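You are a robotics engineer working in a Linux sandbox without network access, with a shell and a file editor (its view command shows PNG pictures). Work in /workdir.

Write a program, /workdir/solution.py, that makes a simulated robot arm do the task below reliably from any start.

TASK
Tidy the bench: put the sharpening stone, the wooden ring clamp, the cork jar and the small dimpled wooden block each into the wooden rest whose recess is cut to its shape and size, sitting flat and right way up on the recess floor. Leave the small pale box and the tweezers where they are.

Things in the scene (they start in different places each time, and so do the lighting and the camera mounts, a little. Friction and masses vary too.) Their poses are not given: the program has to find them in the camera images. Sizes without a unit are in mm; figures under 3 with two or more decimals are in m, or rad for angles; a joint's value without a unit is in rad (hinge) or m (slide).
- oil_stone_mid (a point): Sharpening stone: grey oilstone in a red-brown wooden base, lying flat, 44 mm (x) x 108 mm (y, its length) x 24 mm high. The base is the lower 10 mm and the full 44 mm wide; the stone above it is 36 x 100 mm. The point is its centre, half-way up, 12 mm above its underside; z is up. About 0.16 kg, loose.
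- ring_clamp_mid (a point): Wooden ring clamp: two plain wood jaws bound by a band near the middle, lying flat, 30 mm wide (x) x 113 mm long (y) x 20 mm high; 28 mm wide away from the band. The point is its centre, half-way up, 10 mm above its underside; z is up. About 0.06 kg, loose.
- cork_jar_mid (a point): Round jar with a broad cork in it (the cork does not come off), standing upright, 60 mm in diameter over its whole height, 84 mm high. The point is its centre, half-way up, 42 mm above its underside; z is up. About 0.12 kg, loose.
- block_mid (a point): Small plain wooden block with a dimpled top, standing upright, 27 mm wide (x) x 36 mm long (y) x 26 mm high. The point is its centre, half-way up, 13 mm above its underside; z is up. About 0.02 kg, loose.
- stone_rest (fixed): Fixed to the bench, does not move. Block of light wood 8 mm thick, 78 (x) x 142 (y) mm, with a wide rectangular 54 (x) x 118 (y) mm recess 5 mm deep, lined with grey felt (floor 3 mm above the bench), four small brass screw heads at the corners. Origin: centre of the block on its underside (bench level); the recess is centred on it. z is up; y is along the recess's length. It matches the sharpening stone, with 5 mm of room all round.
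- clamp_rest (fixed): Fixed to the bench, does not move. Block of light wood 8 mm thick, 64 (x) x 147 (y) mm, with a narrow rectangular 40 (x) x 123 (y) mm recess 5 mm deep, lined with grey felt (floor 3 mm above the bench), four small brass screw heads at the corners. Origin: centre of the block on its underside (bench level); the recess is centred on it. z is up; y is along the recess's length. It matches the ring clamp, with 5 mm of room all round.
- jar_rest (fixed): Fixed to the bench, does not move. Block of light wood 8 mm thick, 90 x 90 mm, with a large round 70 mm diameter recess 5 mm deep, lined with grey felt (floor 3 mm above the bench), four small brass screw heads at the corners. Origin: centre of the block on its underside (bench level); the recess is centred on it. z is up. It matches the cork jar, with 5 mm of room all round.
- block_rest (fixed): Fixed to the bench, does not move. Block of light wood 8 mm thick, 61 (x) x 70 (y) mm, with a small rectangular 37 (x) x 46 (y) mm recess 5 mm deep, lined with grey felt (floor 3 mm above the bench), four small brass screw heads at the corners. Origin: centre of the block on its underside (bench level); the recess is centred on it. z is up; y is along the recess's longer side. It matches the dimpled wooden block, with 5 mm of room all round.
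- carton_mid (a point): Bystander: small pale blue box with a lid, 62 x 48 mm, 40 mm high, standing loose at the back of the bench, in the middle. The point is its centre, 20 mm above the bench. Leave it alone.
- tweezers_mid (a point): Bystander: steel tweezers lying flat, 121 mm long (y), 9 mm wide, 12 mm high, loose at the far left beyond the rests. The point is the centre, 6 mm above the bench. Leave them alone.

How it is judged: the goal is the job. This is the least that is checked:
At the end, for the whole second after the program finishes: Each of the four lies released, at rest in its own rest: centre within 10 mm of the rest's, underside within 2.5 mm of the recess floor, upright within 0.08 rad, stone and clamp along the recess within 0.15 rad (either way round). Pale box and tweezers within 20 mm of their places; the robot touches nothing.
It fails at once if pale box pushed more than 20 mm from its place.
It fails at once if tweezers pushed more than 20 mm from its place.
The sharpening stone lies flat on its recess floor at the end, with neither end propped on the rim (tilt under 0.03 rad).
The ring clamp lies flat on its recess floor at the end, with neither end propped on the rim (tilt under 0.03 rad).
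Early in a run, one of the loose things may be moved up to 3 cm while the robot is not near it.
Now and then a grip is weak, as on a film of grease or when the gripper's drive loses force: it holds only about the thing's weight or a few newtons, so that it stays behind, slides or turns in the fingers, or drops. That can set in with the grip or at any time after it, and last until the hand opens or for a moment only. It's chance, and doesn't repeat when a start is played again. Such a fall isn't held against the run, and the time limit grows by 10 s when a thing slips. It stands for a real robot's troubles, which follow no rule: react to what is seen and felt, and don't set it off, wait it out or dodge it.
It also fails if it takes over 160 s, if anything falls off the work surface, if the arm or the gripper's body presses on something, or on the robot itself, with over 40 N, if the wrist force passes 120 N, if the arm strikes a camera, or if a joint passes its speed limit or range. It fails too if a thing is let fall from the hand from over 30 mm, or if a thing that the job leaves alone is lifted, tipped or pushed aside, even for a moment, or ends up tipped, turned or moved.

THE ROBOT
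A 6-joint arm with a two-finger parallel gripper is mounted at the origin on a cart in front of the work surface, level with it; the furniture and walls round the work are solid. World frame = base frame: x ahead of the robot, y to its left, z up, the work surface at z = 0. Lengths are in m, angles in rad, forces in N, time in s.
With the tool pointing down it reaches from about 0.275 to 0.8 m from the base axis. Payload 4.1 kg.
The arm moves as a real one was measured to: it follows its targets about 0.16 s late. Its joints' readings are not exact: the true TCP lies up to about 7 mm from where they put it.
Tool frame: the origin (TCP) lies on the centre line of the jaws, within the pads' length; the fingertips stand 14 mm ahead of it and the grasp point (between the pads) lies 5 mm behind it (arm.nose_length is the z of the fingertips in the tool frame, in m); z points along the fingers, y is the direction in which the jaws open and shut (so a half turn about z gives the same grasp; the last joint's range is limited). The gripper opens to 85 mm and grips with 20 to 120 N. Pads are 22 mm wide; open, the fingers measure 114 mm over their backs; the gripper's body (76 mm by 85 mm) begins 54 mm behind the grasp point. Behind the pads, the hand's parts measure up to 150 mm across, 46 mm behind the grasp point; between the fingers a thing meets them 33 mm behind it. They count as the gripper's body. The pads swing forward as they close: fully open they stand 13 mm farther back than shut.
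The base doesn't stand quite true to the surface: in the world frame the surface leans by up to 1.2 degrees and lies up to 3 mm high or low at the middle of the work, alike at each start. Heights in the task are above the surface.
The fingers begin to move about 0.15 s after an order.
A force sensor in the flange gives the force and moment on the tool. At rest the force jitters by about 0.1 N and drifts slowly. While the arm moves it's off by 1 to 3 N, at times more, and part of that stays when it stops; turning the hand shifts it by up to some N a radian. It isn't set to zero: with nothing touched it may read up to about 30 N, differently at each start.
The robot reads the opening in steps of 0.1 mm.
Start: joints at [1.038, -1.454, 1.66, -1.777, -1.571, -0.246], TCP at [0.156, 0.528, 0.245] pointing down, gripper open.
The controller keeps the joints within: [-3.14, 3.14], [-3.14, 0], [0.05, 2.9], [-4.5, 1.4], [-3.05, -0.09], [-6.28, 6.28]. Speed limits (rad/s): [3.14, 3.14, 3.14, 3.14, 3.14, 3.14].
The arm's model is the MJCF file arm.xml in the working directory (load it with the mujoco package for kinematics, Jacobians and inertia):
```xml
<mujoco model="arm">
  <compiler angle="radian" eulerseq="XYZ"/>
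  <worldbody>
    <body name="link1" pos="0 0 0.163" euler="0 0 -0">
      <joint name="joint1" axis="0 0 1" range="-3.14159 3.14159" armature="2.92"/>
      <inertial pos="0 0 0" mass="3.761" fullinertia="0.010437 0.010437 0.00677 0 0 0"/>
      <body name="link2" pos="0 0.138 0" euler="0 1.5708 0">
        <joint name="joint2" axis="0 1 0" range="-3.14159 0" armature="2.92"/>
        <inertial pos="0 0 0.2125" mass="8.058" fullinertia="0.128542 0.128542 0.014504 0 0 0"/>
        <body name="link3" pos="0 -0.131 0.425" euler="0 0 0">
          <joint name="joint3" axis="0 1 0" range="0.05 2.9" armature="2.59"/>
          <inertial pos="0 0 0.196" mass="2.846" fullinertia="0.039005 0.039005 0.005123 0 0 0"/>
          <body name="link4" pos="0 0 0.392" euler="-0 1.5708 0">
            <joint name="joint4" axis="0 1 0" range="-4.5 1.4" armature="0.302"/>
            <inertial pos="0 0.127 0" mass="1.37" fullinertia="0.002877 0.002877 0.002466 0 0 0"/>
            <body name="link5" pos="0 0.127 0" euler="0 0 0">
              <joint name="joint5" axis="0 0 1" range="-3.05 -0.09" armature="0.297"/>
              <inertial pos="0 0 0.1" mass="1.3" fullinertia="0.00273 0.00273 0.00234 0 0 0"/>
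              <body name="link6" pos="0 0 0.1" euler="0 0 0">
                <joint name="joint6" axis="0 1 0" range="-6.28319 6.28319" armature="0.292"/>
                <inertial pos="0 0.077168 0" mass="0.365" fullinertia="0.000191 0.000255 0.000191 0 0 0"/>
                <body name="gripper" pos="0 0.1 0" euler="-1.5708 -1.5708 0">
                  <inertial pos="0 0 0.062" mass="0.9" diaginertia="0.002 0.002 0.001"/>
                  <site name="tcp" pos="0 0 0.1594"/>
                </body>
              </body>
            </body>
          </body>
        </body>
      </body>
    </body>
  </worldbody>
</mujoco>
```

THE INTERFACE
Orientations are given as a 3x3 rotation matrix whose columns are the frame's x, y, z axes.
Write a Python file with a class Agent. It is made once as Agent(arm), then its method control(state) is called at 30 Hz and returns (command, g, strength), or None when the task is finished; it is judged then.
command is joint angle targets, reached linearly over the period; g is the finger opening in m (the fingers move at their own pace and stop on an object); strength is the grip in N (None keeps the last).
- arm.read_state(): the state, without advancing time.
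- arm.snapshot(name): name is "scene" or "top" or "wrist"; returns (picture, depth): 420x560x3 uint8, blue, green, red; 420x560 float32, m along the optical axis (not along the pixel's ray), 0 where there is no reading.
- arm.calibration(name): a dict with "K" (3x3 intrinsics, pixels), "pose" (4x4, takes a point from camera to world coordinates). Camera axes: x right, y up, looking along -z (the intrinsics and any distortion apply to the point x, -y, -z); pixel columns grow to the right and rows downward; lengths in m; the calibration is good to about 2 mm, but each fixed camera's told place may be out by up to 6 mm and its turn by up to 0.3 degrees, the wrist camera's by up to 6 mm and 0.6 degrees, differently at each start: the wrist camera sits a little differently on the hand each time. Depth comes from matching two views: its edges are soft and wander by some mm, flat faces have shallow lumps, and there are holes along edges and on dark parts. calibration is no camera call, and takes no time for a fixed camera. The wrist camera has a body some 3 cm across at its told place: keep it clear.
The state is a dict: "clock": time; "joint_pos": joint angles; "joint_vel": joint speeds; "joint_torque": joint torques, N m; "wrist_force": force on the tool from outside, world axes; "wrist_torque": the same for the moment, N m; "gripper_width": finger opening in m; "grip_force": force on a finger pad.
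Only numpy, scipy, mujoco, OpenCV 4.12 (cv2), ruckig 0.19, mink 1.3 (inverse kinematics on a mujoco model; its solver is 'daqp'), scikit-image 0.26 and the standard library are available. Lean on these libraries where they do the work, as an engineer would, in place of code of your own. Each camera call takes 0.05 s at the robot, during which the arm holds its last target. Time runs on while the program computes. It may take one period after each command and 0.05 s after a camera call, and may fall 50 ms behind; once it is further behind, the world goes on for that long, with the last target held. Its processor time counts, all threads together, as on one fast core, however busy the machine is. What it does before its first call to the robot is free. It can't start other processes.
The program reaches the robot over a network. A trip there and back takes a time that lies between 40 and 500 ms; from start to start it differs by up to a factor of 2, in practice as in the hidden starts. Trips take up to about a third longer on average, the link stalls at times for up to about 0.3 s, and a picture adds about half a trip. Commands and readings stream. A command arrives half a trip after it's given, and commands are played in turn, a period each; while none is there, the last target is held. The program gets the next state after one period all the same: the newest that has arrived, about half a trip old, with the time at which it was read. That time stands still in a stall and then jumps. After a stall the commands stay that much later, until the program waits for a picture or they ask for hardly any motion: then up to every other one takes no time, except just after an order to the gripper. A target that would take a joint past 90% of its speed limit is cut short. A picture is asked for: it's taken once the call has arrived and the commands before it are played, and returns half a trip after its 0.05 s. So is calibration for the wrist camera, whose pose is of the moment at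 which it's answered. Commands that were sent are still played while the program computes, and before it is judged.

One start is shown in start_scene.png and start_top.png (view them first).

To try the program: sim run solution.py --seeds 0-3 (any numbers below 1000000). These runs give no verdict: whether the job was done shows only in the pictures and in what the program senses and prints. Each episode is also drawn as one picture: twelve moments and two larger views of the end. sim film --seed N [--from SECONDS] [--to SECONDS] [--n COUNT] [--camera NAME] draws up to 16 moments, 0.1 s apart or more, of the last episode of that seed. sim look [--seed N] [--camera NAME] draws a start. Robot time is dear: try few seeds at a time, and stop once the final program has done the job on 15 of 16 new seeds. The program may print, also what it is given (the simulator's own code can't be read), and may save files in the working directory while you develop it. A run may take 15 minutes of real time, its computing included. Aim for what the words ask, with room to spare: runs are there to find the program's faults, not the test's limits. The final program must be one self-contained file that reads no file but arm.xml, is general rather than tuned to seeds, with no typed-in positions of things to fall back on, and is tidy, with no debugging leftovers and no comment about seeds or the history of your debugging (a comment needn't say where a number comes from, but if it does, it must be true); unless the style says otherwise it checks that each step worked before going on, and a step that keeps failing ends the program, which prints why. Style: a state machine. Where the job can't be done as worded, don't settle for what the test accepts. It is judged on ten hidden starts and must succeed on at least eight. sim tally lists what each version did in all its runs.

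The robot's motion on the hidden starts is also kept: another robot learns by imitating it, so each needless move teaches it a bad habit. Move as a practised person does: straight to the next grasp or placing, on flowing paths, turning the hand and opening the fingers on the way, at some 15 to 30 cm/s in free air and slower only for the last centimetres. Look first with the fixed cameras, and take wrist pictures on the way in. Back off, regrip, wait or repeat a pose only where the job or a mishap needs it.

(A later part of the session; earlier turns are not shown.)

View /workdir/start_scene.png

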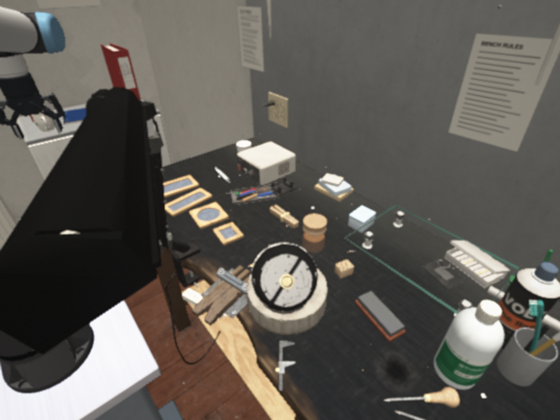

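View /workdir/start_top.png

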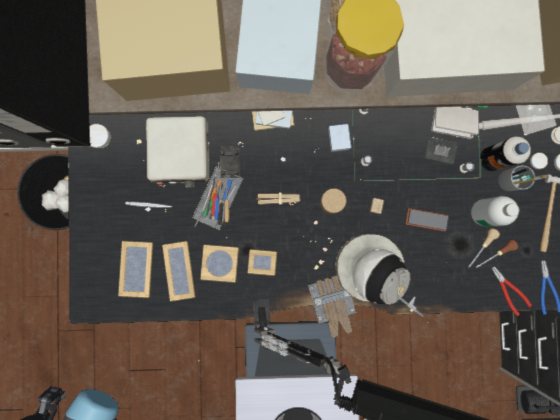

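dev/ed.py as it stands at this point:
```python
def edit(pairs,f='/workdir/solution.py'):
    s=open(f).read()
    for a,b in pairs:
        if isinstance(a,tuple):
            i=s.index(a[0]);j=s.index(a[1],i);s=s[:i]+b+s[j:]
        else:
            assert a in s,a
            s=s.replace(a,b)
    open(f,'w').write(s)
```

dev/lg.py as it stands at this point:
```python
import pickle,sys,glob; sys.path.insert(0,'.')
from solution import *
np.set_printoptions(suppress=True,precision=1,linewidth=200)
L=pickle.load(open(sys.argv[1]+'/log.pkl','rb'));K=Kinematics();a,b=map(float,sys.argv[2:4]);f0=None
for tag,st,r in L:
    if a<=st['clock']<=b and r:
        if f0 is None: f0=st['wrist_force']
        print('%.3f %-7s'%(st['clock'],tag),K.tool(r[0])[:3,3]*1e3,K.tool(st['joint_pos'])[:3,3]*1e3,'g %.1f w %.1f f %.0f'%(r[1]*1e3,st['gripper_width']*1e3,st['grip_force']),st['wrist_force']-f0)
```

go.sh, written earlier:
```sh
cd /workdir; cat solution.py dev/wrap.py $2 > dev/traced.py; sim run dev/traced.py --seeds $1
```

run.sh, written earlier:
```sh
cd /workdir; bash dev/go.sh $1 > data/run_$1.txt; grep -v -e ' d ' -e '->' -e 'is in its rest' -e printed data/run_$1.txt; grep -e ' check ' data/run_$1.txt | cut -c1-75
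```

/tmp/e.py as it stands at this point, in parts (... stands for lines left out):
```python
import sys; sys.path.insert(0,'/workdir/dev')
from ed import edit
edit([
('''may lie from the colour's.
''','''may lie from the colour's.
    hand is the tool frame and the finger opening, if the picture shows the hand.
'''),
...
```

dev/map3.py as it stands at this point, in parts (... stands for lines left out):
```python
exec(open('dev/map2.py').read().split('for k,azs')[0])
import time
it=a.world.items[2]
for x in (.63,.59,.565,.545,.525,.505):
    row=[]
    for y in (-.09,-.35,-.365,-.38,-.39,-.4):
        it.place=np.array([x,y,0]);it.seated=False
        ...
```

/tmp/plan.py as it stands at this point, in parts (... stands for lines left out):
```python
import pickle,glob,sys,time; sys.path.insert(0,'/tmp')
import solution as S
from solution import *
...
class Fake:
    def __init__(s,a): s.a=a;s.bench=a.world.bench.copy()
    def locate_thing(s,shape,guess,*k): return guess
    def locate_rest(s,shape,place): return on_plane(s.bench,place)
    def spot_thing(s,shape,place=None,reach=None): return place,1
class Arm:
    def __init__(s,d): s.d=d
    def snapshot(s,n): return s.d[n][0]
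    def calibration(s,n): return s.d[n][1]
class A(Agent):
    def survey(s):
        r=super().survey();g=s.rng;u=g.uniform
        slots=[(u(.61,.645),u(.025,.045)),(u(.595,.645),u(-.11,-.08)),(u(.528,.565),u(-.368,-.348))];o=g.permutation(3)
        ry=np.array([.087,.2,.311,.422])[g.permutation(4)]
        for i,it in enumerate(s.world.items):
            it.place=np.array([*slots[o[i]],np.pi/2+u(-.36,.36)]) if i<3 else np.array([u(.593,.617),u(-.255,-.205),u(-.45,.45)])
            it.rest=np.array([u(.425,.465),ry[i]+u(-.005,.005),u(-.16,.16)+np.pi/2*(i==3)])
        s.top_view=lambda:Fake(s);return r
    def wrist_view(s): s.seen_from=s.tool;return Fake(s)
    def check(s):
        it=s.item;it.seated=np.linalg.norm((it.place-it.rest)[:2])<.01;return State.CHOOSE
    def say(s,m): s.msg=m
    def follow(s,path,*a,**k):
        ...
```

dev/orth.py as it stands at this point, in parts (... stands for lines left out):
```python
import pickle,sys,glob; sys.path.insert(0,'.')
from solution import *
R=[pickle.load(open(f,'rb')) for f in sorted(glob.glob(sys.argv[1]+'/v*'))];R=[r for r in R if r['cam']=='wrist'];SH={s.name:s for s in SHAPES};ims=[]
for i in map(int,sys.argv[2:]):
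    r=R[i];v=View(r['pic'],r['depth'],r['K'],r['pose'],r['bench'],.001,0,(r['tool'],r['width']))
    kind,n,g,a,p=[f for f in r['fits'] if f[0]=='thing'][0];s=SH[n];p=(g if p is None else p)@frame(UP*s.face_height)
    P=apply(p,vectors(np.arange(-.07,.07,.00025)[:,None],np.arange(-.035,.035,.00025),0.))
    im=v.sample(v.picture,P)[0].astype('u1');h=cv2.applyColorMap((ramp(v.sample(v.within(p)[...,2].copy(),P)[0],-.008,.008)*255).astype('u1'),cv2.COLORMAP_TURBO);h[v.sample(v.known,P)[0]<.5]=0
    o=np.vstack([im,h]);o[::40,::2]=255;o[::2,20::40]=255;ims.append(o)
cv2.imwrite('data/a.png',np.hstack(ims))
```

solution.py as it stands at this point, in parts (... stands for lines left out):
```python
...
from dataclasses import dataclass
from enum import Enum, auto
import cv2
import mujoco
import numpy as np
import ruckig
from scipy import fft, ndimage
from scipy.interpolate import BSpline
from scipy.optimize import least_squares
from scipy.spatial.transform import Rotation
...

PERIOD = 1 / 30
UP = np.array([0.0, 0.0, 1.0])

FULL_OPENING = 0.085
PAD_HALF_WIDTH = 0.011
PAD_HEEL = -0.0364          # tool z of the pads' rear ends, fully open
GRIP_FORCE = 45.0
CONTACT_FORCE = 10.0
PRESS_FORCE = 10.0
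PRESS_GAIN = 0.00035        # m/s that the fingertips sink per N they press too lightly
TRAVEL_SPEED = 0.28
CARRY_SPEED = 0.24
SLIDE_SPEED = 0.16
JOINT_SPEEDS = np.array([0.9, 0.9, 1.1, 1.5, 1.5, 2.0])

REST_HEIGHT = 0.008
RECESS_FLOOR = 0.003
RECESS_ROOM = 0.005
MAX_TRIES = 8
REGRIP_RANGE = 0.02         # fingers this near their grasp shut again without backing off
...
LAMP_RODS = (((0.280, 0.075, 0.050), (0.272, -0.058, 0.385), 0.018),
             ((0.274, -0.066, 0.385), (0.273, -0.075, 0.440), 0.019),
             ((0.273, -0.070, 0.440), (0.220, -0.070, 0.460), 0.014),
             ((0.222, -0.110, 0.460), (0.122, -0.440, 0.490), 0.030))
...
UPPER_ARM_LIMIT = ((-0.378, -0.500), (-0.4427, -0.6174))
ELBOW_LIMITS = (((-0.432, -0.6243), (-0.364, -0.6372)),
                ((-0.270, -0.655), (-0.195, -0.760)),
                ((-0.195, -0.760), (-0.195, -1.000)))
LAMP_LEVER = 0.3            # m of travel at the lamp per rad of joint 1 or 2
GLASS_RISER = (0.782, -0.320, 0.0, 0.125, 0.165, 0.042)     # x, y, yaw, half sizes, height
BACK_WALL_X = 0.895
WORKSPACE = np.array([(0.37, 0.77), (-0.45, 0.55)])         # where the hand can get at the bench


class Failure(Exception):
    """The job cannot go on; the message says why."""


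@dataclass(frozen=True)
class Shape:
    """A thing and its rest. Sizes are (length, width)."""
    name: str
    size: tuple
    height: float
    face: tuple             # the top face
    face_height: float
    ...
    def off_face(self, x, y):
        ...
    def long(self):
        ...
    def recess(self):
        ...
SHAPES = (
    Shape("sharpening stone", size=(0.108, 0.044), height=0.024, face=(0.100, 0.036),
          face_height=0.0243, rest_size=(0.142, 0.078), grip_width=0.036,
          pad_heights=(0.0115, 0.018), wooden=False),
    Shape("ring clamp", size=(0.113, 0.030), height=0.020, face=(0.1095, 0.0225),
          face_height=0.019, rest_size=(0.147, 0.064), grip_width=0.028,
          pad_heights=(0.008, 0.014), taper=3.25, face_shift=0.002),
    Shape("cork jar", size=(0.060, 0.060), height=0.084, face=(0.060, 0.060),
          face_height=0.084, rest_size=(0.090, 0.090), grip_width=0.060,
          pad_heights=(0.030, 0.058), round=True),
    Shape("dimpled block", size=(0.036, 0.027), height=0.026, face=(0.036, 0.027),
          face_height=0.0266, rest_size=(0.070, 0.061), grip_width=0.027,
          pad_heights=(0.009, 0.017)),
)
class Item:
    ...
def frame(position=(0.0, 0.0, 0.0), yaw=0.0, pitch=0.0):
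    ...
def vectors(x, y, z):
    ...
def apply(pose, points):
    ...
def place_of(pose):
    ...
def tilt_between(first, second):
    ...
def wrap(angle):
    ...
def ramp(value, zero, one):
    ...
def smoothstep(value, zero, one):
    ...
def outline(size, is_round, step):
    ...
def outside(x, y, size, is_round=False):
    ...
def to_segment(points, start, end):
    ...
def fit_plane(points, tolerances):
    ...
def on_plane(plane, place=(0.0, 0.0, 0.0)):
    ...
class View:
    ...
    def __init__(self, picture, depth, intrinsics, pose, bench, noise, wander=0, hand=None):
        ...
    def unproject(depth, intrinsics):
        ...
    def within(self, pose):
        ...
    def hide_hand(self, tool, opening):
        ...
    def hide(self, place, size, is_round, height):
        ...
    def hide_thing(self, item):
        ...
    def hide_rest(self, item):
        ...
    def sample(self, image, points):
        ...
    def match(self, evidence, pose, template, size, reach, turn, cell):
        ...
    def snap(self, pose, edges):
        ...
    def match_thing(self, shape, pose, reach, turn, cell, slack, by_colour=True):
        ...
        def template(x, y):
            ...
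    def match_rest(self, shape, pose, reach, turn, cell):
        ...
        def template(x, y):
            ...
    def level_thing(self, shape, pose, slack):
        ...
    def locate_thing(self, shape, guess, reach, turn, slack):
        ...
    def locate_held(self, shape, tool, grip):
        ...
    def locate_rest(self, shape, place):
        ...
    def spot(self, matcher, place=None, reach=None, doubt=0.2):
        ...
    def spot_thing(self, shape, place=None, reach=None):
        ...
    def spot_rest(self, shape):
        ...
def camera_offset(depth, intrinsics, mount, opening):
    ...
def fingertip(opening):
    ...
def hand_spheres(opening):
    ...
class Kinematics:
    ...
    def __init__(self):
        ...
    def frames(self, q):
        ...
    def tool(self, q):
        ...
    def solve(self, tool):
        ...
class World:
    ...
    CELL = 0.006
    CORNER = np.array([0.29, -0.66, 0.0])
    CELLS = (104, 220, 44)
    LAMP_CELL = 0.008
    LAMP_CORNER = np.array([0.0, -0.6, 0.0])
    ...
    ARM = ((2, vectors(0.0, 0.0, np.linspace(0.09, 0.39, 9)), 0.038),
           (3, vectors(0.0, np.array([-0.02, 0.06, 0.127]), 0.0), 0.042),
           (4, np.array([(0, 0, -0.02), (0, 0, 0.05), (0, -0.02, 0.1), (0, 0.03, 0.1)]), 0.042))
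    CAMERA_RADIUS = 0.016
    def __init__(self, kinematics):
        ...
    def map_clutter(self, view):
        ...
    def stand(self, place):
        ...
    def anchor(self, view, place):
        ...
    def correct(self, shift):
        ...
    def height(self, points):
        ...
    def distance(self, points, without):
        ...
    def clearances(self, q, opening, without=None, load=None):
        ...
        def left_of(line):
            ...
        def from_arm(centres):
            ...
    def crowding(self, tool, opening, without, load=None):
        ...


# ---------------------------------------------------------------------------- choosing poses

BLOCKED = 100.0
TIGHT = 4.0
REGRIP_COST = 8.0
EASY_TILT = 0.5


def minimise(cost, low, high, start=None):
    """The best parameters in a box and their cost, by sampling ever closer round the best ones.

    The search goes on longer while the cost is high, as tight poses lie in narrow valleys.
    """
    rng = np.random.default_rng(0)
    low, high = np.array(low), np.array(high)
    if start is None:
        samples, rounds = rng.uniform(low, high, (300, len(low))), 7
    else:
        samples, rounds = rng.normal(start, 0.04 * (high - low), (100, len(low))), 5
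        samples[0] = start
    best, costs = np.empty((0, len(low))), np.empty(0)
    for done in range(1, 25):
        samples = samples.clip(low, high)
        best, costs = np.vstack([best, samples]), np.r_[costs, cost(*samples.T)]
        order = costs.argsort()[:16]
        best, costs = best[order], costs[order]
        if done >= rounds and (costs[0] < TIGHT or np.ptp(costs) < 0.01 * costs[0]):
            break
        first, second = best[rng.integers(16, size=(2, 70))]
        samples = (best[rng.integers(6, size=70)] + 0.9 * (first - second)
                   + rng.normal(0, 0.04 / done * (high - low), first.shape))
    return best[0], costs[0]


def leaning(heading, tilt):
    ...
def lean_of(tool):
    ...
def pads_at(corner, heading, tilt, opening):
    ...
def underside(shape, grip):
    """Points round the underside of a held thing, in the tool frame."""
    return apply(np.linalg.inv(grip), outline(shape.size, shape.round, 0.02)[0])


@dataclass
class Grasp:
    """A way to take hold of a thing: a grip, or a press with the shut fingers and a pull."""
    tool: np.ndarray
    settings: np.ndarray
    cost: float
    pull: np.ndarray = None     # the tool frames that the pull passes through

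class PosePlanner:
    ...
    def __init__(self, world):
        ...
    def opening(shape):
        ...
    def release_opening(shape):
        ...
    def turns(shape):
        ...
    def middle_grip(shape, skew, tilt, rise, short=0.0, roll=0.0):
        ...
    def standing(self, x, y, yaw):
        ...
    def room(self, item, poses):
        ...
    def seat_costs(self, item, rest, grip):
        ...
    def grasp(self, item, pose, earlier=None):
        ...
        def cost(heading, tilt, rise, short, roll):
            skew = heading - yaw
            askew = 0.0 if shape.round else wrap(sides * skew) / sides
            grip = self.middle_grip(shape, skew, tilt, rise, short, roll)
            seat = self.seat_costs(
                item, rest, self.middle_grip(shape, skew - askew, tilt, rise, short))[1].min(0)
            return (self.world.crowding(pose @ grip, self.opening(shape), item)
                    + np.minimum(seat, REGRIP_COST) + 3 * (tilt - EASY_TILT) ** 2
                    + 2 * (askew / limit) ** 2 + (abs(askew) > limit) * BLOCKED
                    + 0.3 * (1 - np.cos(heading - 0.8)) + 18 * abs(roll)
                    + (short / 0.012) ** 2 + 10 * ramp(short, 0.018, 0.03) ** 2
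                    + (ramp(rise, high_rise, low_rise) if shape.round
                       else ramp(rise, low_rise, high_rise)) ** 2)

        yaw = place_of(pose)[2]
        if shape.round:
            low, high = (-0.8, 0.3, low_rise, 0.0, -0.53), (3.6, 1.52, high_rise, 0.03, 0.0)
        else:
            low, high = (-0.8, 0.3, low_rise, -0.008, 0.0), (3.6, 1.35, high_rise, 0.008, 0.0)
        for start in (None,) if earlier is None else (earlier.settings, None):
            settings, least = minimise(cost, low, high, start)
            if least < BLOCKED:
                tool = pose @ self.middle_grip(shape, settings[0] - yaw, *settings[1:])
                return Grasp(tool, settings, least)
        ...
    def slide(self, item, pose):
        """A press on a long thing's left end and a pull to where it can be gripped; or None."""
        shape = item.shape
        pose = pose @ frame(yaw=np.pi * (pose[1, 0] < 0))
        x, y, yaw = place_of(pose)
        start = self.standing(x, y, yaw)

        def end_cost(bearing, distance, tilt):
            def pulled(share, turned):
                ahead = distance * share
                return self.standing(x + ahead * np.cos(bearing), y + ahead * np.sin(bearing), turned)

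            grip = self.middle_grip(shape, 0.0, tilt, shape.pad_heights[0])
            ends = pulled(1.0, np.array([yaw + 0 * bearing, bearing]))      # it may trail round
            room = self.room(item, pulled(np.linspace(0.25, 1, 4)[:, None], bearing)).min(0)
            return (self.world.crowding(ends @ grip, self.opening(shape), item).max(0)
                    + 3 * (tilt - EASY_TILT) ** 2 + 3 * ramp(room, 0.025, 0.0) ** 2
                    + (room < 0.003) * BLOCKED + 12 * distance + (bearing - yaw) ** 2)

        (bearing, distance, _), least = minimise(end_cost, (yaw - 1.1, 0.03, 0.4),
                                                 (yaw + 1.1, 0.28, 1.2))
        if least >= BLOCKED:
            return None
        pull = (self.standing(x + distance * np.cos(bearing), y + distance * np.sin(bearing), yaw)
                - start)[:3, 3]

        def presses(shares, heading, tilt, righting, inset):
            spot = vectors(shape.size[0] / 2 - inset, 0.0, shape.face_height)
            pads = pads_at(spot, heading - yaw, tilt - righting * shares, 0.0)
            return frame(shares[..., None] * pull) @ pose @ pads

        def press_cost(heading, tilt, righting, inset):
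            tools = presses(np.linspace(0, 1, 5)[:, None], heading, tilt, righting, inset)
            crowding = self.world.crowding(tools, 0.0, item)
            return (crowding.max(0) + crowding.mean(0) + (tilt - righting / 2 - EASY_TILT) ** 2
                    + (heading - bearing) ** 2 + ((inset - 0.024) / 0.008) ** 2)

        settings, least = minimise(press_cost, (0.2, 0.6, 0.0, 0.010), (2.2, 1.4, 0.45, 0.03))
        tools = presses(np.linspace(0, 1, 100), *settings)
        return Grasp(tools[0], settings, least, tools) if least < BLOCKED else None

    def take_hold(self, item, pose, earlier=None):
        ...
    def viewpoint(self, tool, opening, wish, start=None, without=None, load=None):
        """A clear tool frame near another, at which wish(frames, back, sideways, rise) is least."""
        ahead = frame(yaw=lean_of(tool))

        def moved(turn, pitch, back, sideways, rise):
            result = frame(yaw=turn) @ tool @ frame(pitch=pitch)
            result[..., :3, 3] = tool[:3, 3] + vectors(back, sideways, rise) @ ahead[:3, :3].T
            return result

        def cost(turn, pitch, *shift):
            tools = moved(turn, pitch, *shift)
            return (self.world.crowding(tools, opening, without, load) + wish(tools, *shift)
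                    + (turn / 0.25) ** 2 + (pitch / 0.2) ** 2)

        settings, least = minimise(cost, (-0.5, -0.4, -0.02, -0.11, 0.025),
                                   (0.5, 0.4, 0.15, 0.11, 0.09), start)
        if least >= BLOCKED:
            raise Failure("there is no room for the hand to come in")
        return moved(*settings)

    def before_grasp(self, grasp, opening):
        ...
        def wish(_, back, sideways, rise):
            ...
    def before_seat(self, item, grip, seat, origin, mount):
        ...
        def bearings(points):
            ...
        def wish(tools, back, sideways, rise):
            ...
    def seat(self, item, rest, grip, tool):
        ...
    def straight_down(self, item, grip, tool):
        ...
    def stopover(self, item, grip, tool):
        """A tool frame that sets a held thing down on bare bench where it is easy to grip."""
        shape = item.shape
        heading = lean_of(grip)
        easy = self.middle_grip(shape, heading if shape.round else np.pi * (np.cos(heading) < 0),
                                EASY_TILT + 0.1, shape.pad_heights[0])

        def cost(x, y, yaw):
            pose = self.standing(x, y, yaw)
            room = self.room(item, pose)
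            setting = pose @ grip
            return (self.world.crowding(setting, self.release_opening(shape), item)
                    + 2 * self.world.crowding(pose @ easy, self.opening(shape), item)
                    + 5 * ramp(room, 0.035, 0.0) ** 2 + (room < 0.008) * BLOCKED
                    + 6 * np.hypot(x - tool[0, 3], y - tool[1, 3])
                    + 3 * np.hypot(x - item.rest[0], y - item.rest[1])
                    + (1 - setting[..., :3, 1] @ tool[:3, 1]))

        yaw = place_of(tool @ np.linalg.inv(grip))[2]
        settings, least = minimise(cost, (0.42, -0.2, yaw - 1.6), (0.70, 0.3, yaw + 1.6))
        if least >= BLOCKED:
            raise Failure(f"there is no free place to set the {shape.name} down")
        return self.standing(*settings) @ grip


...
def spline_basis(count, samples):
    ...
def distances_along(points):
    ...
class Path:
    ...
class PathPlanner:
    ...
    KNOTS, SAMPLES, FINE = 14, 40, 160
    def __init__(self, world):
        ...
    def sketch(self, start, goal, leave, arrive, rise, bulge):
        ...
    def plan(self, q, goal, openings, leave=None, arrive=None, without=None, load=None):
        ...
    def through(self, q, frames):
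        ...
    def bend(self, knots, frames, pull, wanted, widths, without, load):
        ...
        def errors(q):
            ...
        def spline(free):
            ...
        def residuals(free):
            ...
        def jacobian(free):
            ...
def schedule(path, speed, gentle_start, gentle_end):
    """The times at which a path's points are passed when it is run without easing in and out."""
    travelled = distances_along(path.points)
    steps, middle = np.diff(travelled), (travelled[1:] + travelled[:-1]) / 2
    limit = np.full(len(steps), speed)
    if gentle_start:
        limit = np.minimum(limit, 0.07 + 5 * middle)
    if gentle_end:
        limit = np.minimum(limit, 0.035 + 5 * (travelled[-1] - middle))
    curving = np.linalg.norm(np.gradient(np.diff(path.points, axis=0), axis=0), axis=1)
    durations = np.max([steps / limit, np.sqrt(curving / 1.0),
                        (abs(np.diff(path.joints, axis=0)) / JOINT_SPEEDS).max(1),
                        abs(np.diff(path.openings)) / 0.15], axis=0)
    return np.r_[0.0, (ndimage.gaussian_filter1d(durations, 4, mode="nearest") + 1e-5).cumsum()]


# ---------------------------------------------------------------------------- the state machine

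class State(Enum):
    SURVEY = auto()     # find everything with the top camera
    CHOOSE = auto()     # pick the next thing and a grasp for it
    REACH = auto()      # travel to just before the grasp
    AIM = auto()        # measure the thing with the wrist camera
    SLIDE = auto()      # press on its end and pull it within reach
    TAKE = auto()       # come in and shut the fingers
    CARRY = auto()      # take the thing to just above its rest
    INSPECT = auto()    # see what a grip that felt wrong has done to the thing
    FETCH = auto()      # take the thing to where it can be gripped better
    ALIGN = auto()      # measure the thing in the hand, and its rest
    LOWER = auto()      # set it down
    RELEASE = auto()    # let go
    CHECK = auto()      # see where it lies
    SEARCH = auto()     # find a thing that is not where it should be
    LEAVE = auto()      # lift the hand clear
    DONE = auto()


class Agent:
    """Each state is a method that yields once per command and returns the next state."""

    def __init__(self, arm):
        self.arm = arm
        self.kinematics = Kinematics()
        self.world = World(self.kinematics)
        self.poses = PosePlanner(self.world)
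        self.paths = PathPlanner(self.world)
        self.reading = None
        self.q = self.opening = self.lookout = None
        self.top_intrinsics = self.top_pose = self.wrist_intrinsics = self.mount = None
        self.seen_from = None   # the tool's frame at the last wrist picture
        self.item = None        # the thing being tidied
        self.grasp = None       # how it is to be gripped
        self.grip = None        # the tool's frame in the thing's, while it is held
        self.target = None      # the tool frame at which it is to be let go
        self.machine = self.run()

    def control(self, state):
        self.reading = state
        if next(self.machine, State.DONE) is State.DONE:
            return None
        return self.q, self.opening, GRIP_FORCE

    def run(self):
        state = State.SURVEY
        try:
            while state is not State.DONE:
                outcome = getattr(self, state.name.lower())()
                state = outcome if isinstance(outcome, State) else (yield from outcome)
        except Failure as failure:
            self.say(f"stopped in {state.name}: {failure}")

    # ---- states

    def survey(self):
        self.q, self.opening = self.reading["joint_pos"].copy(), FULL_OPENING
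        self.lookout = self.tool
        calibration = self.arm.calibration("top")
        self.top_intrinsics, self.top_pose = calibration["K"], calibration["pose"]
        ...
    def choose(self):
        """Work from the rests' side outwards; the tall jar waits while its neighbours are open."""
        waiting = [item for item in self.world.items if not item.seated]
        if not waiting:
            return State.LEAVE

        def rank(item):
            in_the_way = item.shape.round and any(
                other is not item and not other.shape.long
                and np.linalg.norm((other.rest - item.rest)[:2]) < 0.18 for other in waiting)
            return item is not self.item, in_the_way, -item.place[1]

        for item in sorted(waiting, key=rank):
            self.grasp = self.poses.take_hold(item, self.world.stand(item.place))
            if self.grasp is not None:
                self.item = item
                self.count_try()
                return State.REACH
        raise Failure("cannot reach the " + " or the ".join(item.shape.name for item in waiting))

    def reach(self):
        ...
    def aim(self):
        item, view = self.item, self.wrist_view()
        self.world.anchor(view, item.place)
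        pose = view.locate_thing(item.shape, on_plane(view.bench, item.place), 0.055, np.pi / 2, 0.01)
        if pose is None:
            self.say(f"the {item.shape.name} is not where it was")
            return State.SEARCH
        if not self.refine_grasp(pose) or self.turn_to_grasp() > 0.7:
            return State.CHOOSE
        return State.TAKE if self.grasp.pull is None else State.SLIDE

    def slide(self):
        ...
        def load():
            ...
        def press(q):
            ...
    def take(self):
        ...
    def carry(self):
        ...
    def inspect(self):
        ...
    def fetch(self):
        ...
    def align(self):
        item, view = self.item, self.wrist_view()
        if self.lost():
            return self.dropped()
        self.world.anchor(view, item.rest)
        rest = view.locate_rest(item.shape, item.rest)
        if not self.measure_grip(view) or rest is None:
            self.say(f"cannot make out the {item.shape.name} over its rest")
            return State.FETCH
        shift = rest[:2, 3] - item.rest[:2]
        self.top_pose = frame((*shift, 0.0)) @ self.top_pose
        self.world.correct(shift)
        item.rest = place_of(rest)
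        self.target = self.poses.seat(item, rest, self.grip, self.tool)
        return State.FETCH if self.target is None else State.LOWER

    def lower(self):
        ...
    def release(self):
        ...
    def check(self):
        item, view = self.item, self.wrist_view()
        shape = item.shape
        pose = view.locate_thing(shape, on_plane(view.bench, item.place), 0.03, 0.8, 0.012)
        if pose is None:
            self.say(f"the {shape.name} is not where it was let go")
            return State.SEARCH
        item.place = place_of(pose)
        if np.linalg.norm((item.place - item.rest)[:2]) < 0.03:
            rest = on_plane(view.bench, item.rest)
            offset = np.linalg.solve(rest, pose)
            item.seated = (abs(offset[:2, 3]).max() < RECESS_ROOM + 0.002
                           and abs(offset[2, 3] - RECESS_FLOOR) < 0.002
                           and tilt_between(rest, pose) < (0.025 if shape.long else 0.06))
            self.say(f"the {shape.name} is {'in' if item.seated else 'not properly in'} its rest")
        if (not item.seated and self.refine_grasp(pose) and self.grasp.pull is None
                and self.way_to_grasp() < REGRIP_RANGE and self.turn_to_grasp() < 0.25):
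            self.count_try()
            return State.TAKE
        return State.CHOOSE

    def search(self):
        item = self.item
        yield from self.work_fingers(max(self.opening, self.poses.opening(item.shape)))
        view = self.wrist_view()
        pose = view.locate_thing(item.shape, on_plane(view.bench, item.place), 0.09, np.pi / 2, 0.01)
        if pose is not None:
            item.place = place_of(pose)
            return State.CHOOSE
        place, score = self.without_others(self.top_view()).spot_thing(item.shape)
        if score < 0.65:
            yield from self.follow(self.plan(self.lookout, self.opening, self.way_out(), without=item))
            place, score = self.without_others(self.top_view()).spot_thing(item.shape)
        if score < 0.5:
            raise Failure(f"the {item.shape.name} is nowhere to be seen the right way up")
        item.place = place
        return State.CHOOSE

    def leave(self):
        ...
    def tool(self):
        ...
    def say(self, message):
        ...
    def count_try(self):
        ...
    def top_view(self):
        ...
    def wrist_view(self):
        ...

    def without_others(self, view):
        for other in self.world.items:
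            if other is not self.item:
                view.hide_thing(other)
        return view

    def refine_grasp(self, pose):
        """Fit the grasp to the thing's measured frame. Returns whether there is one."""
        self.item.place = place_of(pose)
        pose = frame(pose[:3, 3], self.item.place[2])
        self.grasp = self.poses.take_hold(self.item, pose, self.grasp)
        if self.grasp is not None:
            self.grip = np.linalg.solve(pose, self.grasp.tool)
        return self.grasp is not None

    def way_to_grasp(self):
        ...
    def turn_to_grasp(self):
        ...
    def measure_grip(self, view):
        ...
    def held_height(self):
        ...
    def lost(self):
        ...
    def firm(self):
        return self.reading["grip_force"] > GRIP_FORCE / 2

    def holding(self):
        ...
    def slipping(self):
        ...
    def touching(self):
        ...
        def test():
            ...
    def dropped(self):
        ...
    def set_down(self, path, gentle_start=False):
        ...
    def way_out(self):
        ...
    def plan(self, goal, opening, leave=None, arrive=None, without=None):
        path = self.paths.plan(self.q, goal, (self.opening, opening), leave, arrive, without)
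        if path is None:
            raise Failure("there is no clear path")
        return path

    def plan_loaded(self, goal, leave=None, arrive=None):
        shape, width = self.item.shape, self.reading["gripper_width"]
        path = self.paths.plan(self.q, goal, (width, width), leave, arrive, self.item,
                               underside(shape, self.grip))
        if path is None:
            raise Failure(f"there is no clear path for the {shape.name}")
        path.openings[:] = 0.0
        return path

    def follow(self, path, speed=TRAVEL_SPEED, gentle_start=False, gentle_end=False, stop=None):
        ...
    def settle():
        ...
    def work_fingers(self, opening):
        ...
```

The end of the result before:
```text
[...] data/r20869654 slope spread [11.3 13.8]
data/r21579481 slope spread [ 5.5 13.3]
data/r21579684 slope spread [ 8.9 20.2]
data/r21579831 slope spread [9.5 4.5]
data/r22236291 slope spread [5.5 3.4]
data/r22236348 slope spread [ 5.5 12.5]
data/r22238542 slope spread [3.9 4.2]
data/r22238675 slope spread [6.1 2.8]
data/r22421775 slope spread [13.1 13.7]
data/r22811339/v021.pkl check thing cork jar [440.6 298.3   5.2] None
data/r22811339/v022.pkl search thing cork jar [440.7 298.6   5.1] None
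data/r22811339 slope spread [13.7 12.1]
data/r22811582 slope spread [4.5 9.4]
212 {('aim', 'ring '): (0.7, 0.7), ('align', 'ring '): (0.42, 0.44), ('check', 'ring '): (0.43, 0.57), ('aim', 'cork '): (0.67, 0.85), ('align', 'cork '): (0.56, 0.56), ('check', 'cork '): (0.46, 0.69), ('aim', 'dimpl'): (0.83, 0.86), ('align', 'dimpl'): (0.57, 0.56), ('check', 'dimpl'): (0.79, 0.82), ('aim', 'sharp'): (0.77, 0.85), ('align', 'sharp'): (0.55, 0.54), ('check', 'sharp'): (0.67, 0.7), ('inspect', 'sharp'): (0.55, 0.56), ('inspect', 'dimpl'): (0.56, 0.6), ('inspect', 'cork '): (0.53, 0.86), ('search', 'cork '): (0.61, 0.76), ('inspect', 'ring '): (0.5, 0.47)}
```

```bash
cd /workdir && cat > /tmp/e.py <<'E'
import sys; sys.path.insert(0,'/workdir/dev')
from ed import edit
edit([
(('''        item.place = place_of(pose)
        if np.linalg.norm((item.place - item.rest)''','''        if (not item.seated and self.refine'''),'''        self.note_place(view, pose)
'''),
('''        item, view = self.item, self.wrist_view()
        shape = item.shape
        pose = view.locate_thing(shape, on_plane(view.bench, item.place), 0.03, 0.8, 0.012)
        if pose is None:
            self.say(f"the {shape.name} is not where''','''        item, view = self.item, self.wrist_view()
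        pose = view.locate_thing(item.shape, on_plane(view.bench, item.place), 0.03, 0.8, 0.012)
        if pose is None:
            self.say(f"the {item.shape.name} is not where'''),
('''        if not self.refine_grasp(pose) or self.turn_to_grasp() > 0.7:''','''        self.note_place(view, pose)
        if item.seated or not self.refine_grasp(pose) or self.turn_to_grasp() > 0.7:'''),
('''        if pose is not None:
            item.place = place_of(pose)
''','''        if pose is not None:
            self.note_place(view, pose)
'''),
('''    def refine_grasp(self, pose):''','''    def note_place(self, view, pose):
        """Record where the thing lies, and whether that is flat on the floor of its recess."""
        item = self.item
        item.place = place_of(pose)
        if np.linalg.norm((item.place - item.rest)[:2]) < 0.03:
            rest = on_plane(view.bench, item.rest)
            offset = np.linalg.solve(rest, pose)[:3, 3]
            item.seated = bool(abs(offset[:2]).max() < RECESS_ROOM + 0.002
                               and abs(offset[2] - RECESS_FLOOR) < 0.002
                               and tilt_between(rest, pose) < (0.025 if item.shape.long else 0.06))
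            self.say(f"the {item.shape.name} is {'in' if item.seated else 'not yet in'} its rest")

    def refine_grasp(self, pose):'''),
('''        self.item.place = place_of(pose)
        pose = frame(pose[:3, 3], self.item.place[2])''','''        pose = frame(pose[:3, 3], self.item.place[2])'''),
])
E
python /tmp/e.py; export OMP_NUM_THREADS=1 OPENBLAS_NUM_THREADS=1; cat > dev/mc.py <<'E'
exec(open('dev/map2.py').read().split('for k,azs')[0])
g=np.random.default_rng(1);u=g.uniform;k=int(sys.argv[1]);it=a.world.items[k];bad=0;N=int(sys.argv[2])
for n in range(N):
    p=np.array([u(.593,.617),u(-.255,-.205),u(-.45,.45)] if k==3 else [u(.528,.565),u(-.375,-.348),np.pi/2+u(-.36,.36)]);t=u(0,6.283);p[:2]+=u(.015,.028)*np.array([np.cos(t),np.sin(t)])
    it.place=p;it.seated=False;r=a.poses.take_hold(it,a.world.stand(p))
    if r is None or r.cost>14 or r.pull is not None and k==3: print(p.round(3),r and (round(r.cost,1),r.settings.round(3),r.pull is not None));bad+=r is None
print(it.shape.name,bad,'of',N)
E
python dev/mc.py 3 100; python dev/mc.py 2 60; python dev/mc.py 1 60
```

```text
[ 0.638 -0.244 -0.013] None
[ 0.597 -0.273 -0.282] None
dimpled block 2 of 100
[ 0.529 -0.357  1.505] (np.float64(14.3), array([ 0.756,  1.381,  0.048,  0.008, -0.506]), False)
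[ 0.533 -0.4    1.676] (np.float64(21.2), array([ 0.962,  1.511,  0.058,  0.022, -0.523]), False)
[ 0.514 -0.351  1.855] (np.float64(14.8), array([ 0.708,  1.36 ,  0.042,  0.013, -0.449]), False)
[ 0.535 -0.382  1.835] (np.float64(14.9), array([ 0.863,  1.42 ,  0.048,  0.016, -0.41 ]), False)
[ 0.539 -0.397  1.396] (np.float64(17.4), array([ 0.943,  1.487,  0.058,  0.019, -0.508]), False)
[ 0.522 -0.383  1.514] (np.float64(18.3), array([ 0.867,  1.457,  0.049,  0.02 , -0.514]), False)
[ 0.528 -0.381  1.781] (np.float64(16.6), array([ 0.864,  1.462,  0.058,  0.016, -0.524]), False)
[ 0.54  -0.394  1.345] (np.float64(15.5), array([ 0.914,  1.462,  0.058,  0.018, -0.407]), False)
[ 0.517 -0.376  1.278] (np.float64(17.9), array([ 0.826,  1.441,  0.049,  0.019, -0.52 ]), False)
[ 0.536 -0.391  1.281] (np.float64(16.0), array([ 0.91 ,  1.454,  0.049,  0.017, -0.421]), False)
[ 0.544 -0.39   1.52 ] (np.float64(14.2), array([ 0.906,  1.416,  0.043,  0.016, -0.333]), False)
[ 0.531 -0.392  1.904] (np.float64(18.8), array([ 0.942,  1.509,  0.058,  0.019, -0.53 ]), False)
[ 0.534 -0.383  1.666] (np.float64(15.4), array([ 0.866,  1.447,  0.057,  0.014, -0.469]), False)
cork jar 0 of 60
[ 0.533 -0.4    1.676] None
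ring clamp 1 of 60
```

```bash
cd /workdir && cat > /tmp/e.py <<'E'
import sys; sys.path.insert(0,'/workdir/dev')
from ed import edit
edit([
('''@dataclass(frozen=True)
class Shape''','''class NoRoom(Failure):
    """A pose or a path cannot be found; another plan may still do."""


@dataclass(frozen=True)
class Shape'''),
('raise Failure("there is no room','raise NoRoom("there is no room'),
('raise Failure(f"there is no free place','raise NoRoom(f"there is no free place'),
('raise Failure("there is no clear path")','raise NoRoom("there is no clear path")'),
('raise Failure(f"there is no clear path','raise NoRoom(f"there is no clear path'),
('''    rng = np.random.default_rng(0)
''',''),
('EASY_TILT = 0.5\n','EASY_TILT = 0.5\n\nrng = np.random.default_rng(0)\n'),
('for item in sorted(waiting, key=rank):','for item in sorted(waiting, key=rank) * 3:      # the search is random, so it may miss'),
('''class Agent:''','''# Where a state goes on if it finds no room for its move.
WITHOUT_ROOM = {State.REACH: State.CHOOSE, State.SLIDE: State.CHOOSE, State.TAKE: State.CHOOSE,
                State.CARRY: State.FETCH, State.LOWER: State.FETCH, State.FETCH: State.FETCH}


class Agent:'''),
(('''                outcome = getattr''','''        except Failure'''),'''                state = yield from self.step(state)
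'''),
('''    # ---- states
''','''    def step(self, state):
        try:
            outcome = getattr(self, state.name.lower())()
            return outcome if isinstance(outcome, State) else (yield from outcome)
        except NoRoom as trouble:
            if state not in WITHOUT_ROOM:
                raise
            self.say(trouble)
            self.count_try()
            return WITHOUT_ROOM[state]

    # ---- states
'''),
])
edit([('        s.top_view=lambda','        it=s.world.items[o.tolist().index(2) if u()<.7 else 3];t=u(0,6.283);it.place[:2]+=u(.015,.028)*np.array([np.cos(t),np.sin(t)])\n        s.top_view=lambda'),
("    def say(s,m): s.msg=m","    def note_place(s,v,p): s.item.place=place_of(p)\n    def say(s,m): s.msg=getattr(s,'msg','')+str(m)+'; '")],'/workdir/dev/plan.py')
E
python /tmp/e.py; export OMP_NUM_THREADS=1 OPENBLAS_NUM_THREADS=1; python dev/plan.py 100 180 > data/plan.txt; grep -v -E '\[[12, ]*\] all four' data/plan.txt; awk '{t+=$3;c+=$5}END{print t/NR,c/NR,NR}' data/plan.txt
```

```text
34.7975 4.57 80
```

```bash
cd /workdir && export OMP_NUM_THREADS=1 OPENBLAS_NUM_THREADS=1; bash dev/run.sh 104,107,108,109,110 | grep -v drawn; grep -e 'take cork' -e 'align cork' data/run_104*
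```

```text
seed 104: ran (42.22 s, 2.15 s of it while the program computed)
  peaks (forces smoothed over 0.04 s; joint_speed as a share of its limit): {'wrist_N': 32.31, 'joint_speed': 0.47}
    data/r23837822
          braked [-0.0195 -0.2474 -2.9775]
      25.7 s  the dimpled block is slipping
          braked [ 2.66    3.6081 18.6068]
      39.0 s  the cork jar slipped out of the fingers
      40.3 s  stopped in CHOOSE: cannot reach the cork jar
seed 107: ran (58.84 s, 2.59 s of it while the program computed)
  peaks (forces smoothed over 0.04 s; joint_speed as a share of its limit): {'wrist_N': 14.92, 'joint_speed': 0.55}
    data/r23838190
          braked [-0.048   0.1537 -1.7748]
       7.7 s  the ring clamp is slipping
          braked [-0.9141 -1.448  -2.735 ]
      20.3 s  the dimpled block is slipping
      57.2 s  all four things are in their rests
seed 108: ran (54.97 s, 1.78 s of it while the program computed)
  peaks (forces smoothed over 0.04 s; joint_speed as a share of its limit): {'wrist_N': 18.78, 'joint_speed': 0.51}
    data/r23837904
          braked [ 0.3699 -0.2109 -2.2935]
       7.2 s  the ring clamp slipped out of the fingers
      53.5 s  all four things are in their rests
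seed 109: ran (50.83 s, 2.23 s of it while the program computed)
  peaks (forces smoothed over 0.04 s; joint_speed as a share of its limit): {'wrist_N': 13.57, 'joint_speed': 0.47}
    data/r23838611
          braked [ 0.959  -0.9634 -2.917 ]
      15.9 s  the ring clamp is slipping
          braked [ 0.3328 -0.7807 -2.4805]
      49.2 s  all four things are in their rests
seed 110: ran (50.38 s, 1.96 s of it while the program computed)
  peaks (forces smoothed over 0.04 s; joint_speed as a share of its limit): {'wrist_N': 11.54, 'joint_speed': 0.48}
    data/r23959637
      48.9 s  all four things are in their rests
5 run
      36.2 take cork  -> [ 0.535  -0.3795  0.0673] az 52 tilt 85 w 0.0850 cost 19.8 [ 0.9011  1.4778  0.0511  0.0206 -0.5179]
      31.2 take cork  -> [0.6047 0.0311 0.0714] az 46 tilt 29 w 0.0850 cost 0.0 [0.7973 0.4986 0.058  0.     0.    ]
          align cork  d [ 0.3 -0.3  0. ] yaw 0.000 tilt 0.005 [ 0.491   0.1879 -0.0099]
      30.6 take cork  -> [0.628  0.0305 0.0714] az 45 tilt 28 w 0.0850 cost 0.0 [0.7801 0.4926 0.058  0.     0.    ]
          align cork  d [ 0.7 -0.1  0.2] yaw 0.000 tilt 0.009 [ 0.4962  0.2899 -0.0656]
      38.8 take cork  -> [ 0.5634 -0.3555  0.0691] az 40 tilt 70 w 0.0850 cost 4.4 [0.6939 1.219  0.0571 0.0076 0.    ]
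          align cork  d [-0.4 -1.3  0.9] yaw 0.000 tilt 0.009 [ 0.5786  0.3652 -0.1499]
      13.7 take cork  -> [ 0.607  -0.1221  0.0719] az 57 tilt 44 w 0.0850 cost 0.2 [1.0017 0.762  0.0578 0.0002 0.    ]
          align cork  d [-0.1 -1.   0.8] yaw 0.000 tilt 0.007 [ 0.4851  0.4335 -0.0736]
```

```bash
cd /workdir && export OMP_NUM_THREADS=1; sed -n '/cork/p' data/run_104* | head -8 | cut -c1-140; python dev/lg.py data/r23837822 37.6 39 | cut -c1-16,38-; cat > dev/traj.py <<'E'
import pickle,sys; sys.path.insert(0,'.')
from solution import *
K=Kinematics();ims=[]
for D in sys.argv[1:]:
    L=pickle.load(open(D+'/log.pkl','rb'));t=np.array([s['clock'] for _,s,_ in L]);Q=np.array([s['joint_pos'] for _,s,_ in L]);W=np.array([s['gripper_width'] for _,s,_ in L]);T=K.tool(Q);P=T[:,:3,3]
    t,i=np.unique(t,return_index=True);P=P[i];W=W[i];im=np.full((760,1500,3),255,'u1');u=np.arange(0,t[-1],.1);Pu=np.c_[[np.interp(u,t,p) for p in P.T]].T;v=np.linalg.norm(np.diff(Pu,axis=0),axis=1)*10
    for k in range(len(t)-1):
        c=tuple(int(x) for x in cv2.applyColorMap(np.uint8([[t[k]/t[-1]*255]]),cv2.COLORMAP_TURBO)[0,0])
        f=lambda p:(int(760-p[1]*1400),int(1000-p[0]*1400));cv2.line(im,f(P[k]),f(P[k+1]),c,2,16)
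        f=lambda p:(int(760-p[1]*1400),int(600-p[2]*1400));cv2.line(im,f(P[k]),f(P[k+1]),c,2,16)
    cv2.line(im,(0,600),(1500,600),(0,0,0))
    cv2.polylines(im,[np.int32(np.c_[u[1:]*25,750-v*400])],0,(0,0,0),1,16);cv2.polylines(im,[np.int32(np.c_[t*25,750-W*1000])],0,(0,0,255),1,16)
    wv=abs(np.diff(np.interp(u,t,W)))*10;print(D,'still %.1f of %.1f s'%(((v<.01)&(wv<.01)).sum()/10,t[-1]),'vmax %.2f'%np.percentile(v,98));ims.append(im)
cv2.imwrite('data/a.png',np.vstack(ims))
E
python dev/traj.py data/r23959637 data/r23837904
```

View /workdir/data/a.png

```text
      33.0 reach cork  -> [ 0.5689 -0.3396  0.1017] az 43 tilt 77 w 0.0450
          aim cork  d [-0.6 -2.6 -0.2] yaw -0.000 tilt 0.008 [ 0.5259 -0.3909 -0.    ]
      36.2 take cork  -> [ 0.535  -0.3795  0.0673] az 52 tilt 85 w 0.0850 cost 19.8 [ 0.9011  1.4778  0.0511  0.0206 -0.5179]
      38.3 carry cork  -> [0.4561 0.4011 0.1035] az 52 tilt 70 w 0.0576
          inspect cork  d [-19.8 -27.9   0. ] yaw -0.000 tilt 0.005 [ 0.5061 -0.419  -0.    ]
      39.0 s  the cork jar slipped out of the fingers
          search cork  d [-22.6 -27.7  -0.4] yaw 0.000 tilt 0.010 [ 0.5053 -0.4192  0.0028]
      40.3 s  stopped in CHOOSE: cannot reach the cork jar
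37.608 take    [ [ 544.2 -367.9   71.9] g 85.0 w 85.0 f 0 [0. 0. 0.]
37.625 take    [ [ 543.3 -369.    71.3] g 85.0 w 85.0 f 0 [-0.   0.3 -0.7]
37.667 take    [ [ 541.3 -371.4   70.1] g 85.0 w 85.0 f 0 [ 0.4 -1.2 -0.9]
37.725 take+   [ [ 539.1 -374.1   69. ] g 0.0 w 85.0 f 0 [-0.5 -1.2 -0.8]
37.742 take+   [ [ 538.5 -374.7   68.7] g 0.0 w 85.0 f 0 [-0.3 -1.2 -0.3]
37.775 take+   [ [ 537.7 -375.8   68.3] g 0.0 w 85.0 f 0 [-0.  -0.8 -0.4]
37.817 take+   [ [ 536.8 -376.9   68. ] g 0.0 w 85.0 f 0 [ 0.1 -1.4  0.1]
37.850 take+   [ [ 536.3 -377.6   67.8] g 0.0 w 85.0 f 0 [-0.7 -1.3  0.6]
37.875 take+   [ [ 536.  -378.    67.7] g 0.0 w 85.0 f 0 [-0.7 -1.   0.5]
37.908 take+   [ [ 535.7 -378.4   67.6] g 0.0 w 85.0 f 0 [-0.1 -1.1  0.9]
37.950 take+   [ [ 535.5 -378.8   67.5] g 0.0 w 85.0 f 0 [ 0.2 -0.6  1.2]
37.967 take+   [ [ 535.4 -378.9   67.4] g 0.0 w 85.0 f 0 [ 0.4 -0.9  1.2]
37.992 take+   [ [ 535.3 -379.1   67.4] g 0.0 w 85.0 f 0 [ 0.5 -0.2  1.1]
38.050 take+   [ [ 535.1 -379.3   67.3] g 0.0 w 85.0 f 0 [ 0.5 -0.9  0.6]
38.083 take+   [ [ 535.1 -379.3   67.3] g 0.0 w 83.6 f 0 [ 0.2 -1.   0.9]
38.117 take+   [ [ 535.1 -379.4   67.3] g 0.0 w 79.5 f 0 [ 0.5 -1.   0.8]
38.150 take+   [ [ 535.1 -379.4   67.3] g 0.0 w 75.0 f 0 [ 0.4 -0.8  0.8]
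38.175 take+   [ [ 535.  -379.4   67.3] g 0.0 w 71.7 f 0 [ 0.6 -0.6  1.1]
38.225 take+   [ [ 535.  -379.4   67.3] g 0.0 w 64.6 f 4 [ 0.6 -0.3  0.8]
38.250 take+   [ [ 535.1 -379.4   67.3] g 0.0 w 61.0 f 27 [ 1.4 -0.1  2.7]
38.292 take+   [ [ 535.1 -379.5   67.4] g 0.0 w 58.3 f 39 [ 0.9 -0.6  1.5]
38.325 take+   [ [ 535.1 -379.5   67.4] g 0.0 w 57.8 f 38 [ 0.5 -0.6  1.2]
38.342 carry   [ [ 535.1 -379.4   67.4] g 0.0 w 57.6 f 38 [ 0.4 -0.4  0.8]
38.467 carry   [ [ 536.6 -379.7   69.9] g 0.0 w 46.6 f 45 [ 3.2  5.4 22.4]
38.492 carry+  [ [ 536.3 -379.7   69.6] g 0.0 w 45.1 f 47 [ 3.1  3.2 19.4]
38.517 carry+  [ [ 536.2 -379.7   69.5] g 0.0 w 43.9 f 46 [ 2.9  3.8 21.6]
38.550 carry+  [ [ 536.1 -379.6   69.2] g 0.0 w 39.7 f 0 [ 2.  -1.4  3.2]
38.600 carry+  [ [ 535.3 -379.4   68. ] g 0.0 w 31.8 f 0 [-0.8 -0.2  0.6]
38.625 carry+  [ [ 535.2 -379.4   67.7] g 85.0 w 27.9 f 0 [-0.5 -0.5  0.7]
data/r23959637 still 12.1 of 48.9 s vmax 0.28
data/r23837904 still 12.6 of 53.5 s vmax 0.28
```

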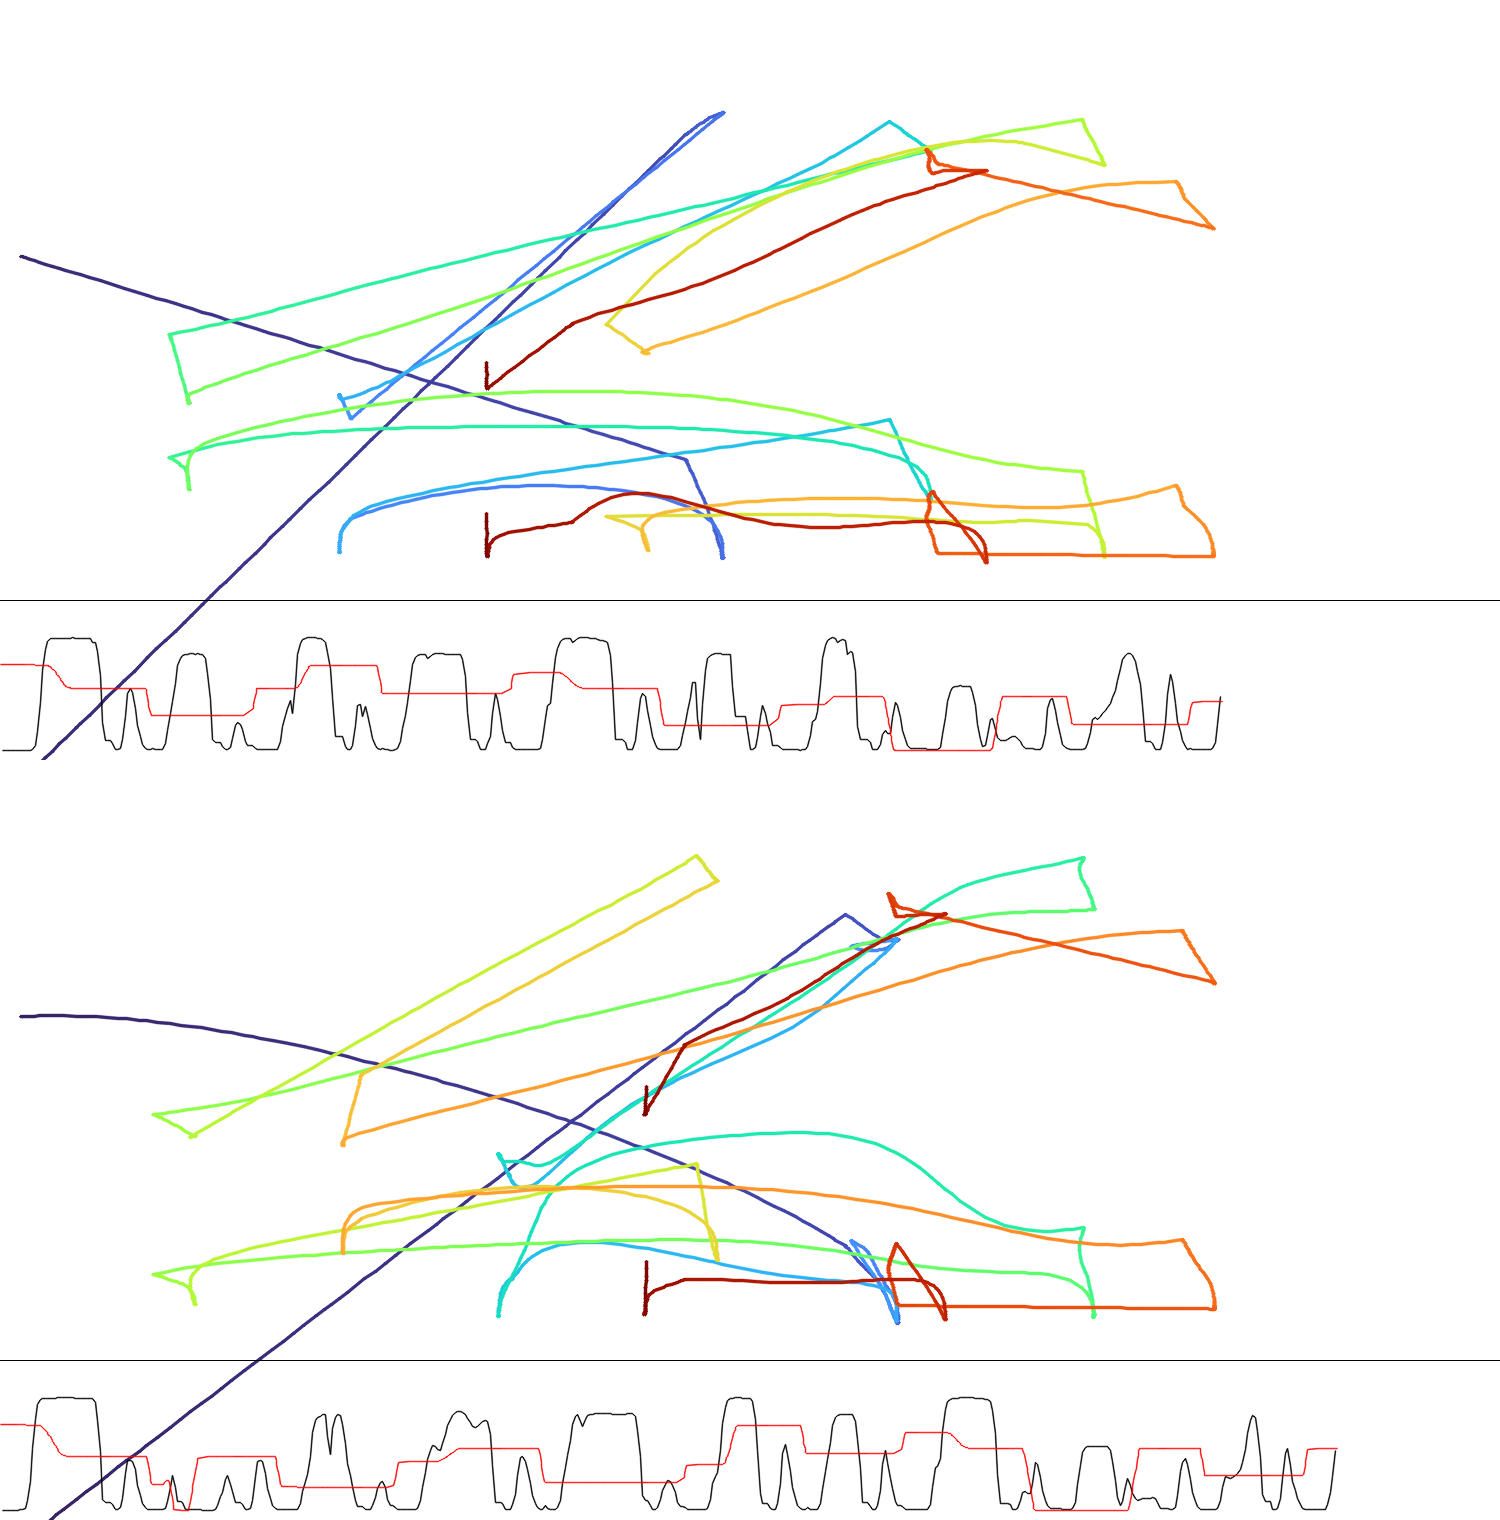

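```bash
cd /workdir && cat > /tmp/e.py <<'E'
import sys; sys.path.insert(0,'/workdir/dev')
from ed import edit
edit([
('GRIP_FORCE = 45.0\n','GRIP_FORCE = 45.0\nPINCH_FORCE = 20.0          # a hard squeeze would drive a round thing out of the fingertips\n'),
('''    cost: float
''','''    cost: float
    force: float = GRIP_FORCE
'''),
('return Grasp(tool, settings, least)','''*_, short, roll = settings
                stretched = short > 0.015 or abs(roll) > 0.1
                return Grasp(tool, settings, least, PINCH_FORCE if stretched else GRIP_FORCE)'''),
('Grasp(tools[0], settings, least, tools)','Grasp(tools[0], settings, least, pull=tools)'),
('return self.q, self.opening, GRIP_FORCE','return self.q, self.opening, self.grasp.force'),
('> GRIP_FORCE / 2','> self.grasp.force / 2'),
])
E
python /tmp/e.py; export OMP_NUM_THREADS=1 OPENBLAS_NUM_THREADS=1; bash dev/go.sh 104 > data/o.txt; grep -e '^seed' -e peaks -e data/ -e cork -e brak -e stopped -e 'all four' data/o.txt | cut -c1-150
```

```text
seed 104: stopped at 32.72 s: the arm or the gripper's body pressed on something with over 40 N (gripper body on glass_shelf_c0) (32.72 s, 1.27 s of i
  peaks (forces smoothed over 0.04 s; joint_speed as a share of its limit): {'wrist_N': 43.74, 'joint_speed': 0.48}
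    data/r24202473
      29.9 reach cork  -> [ 0.5711 -0.3363  0.0978] az 48 tilt 80 w 0.0450
seed 104 drawn, picture: /workdir/pics/film_41_104.png
```

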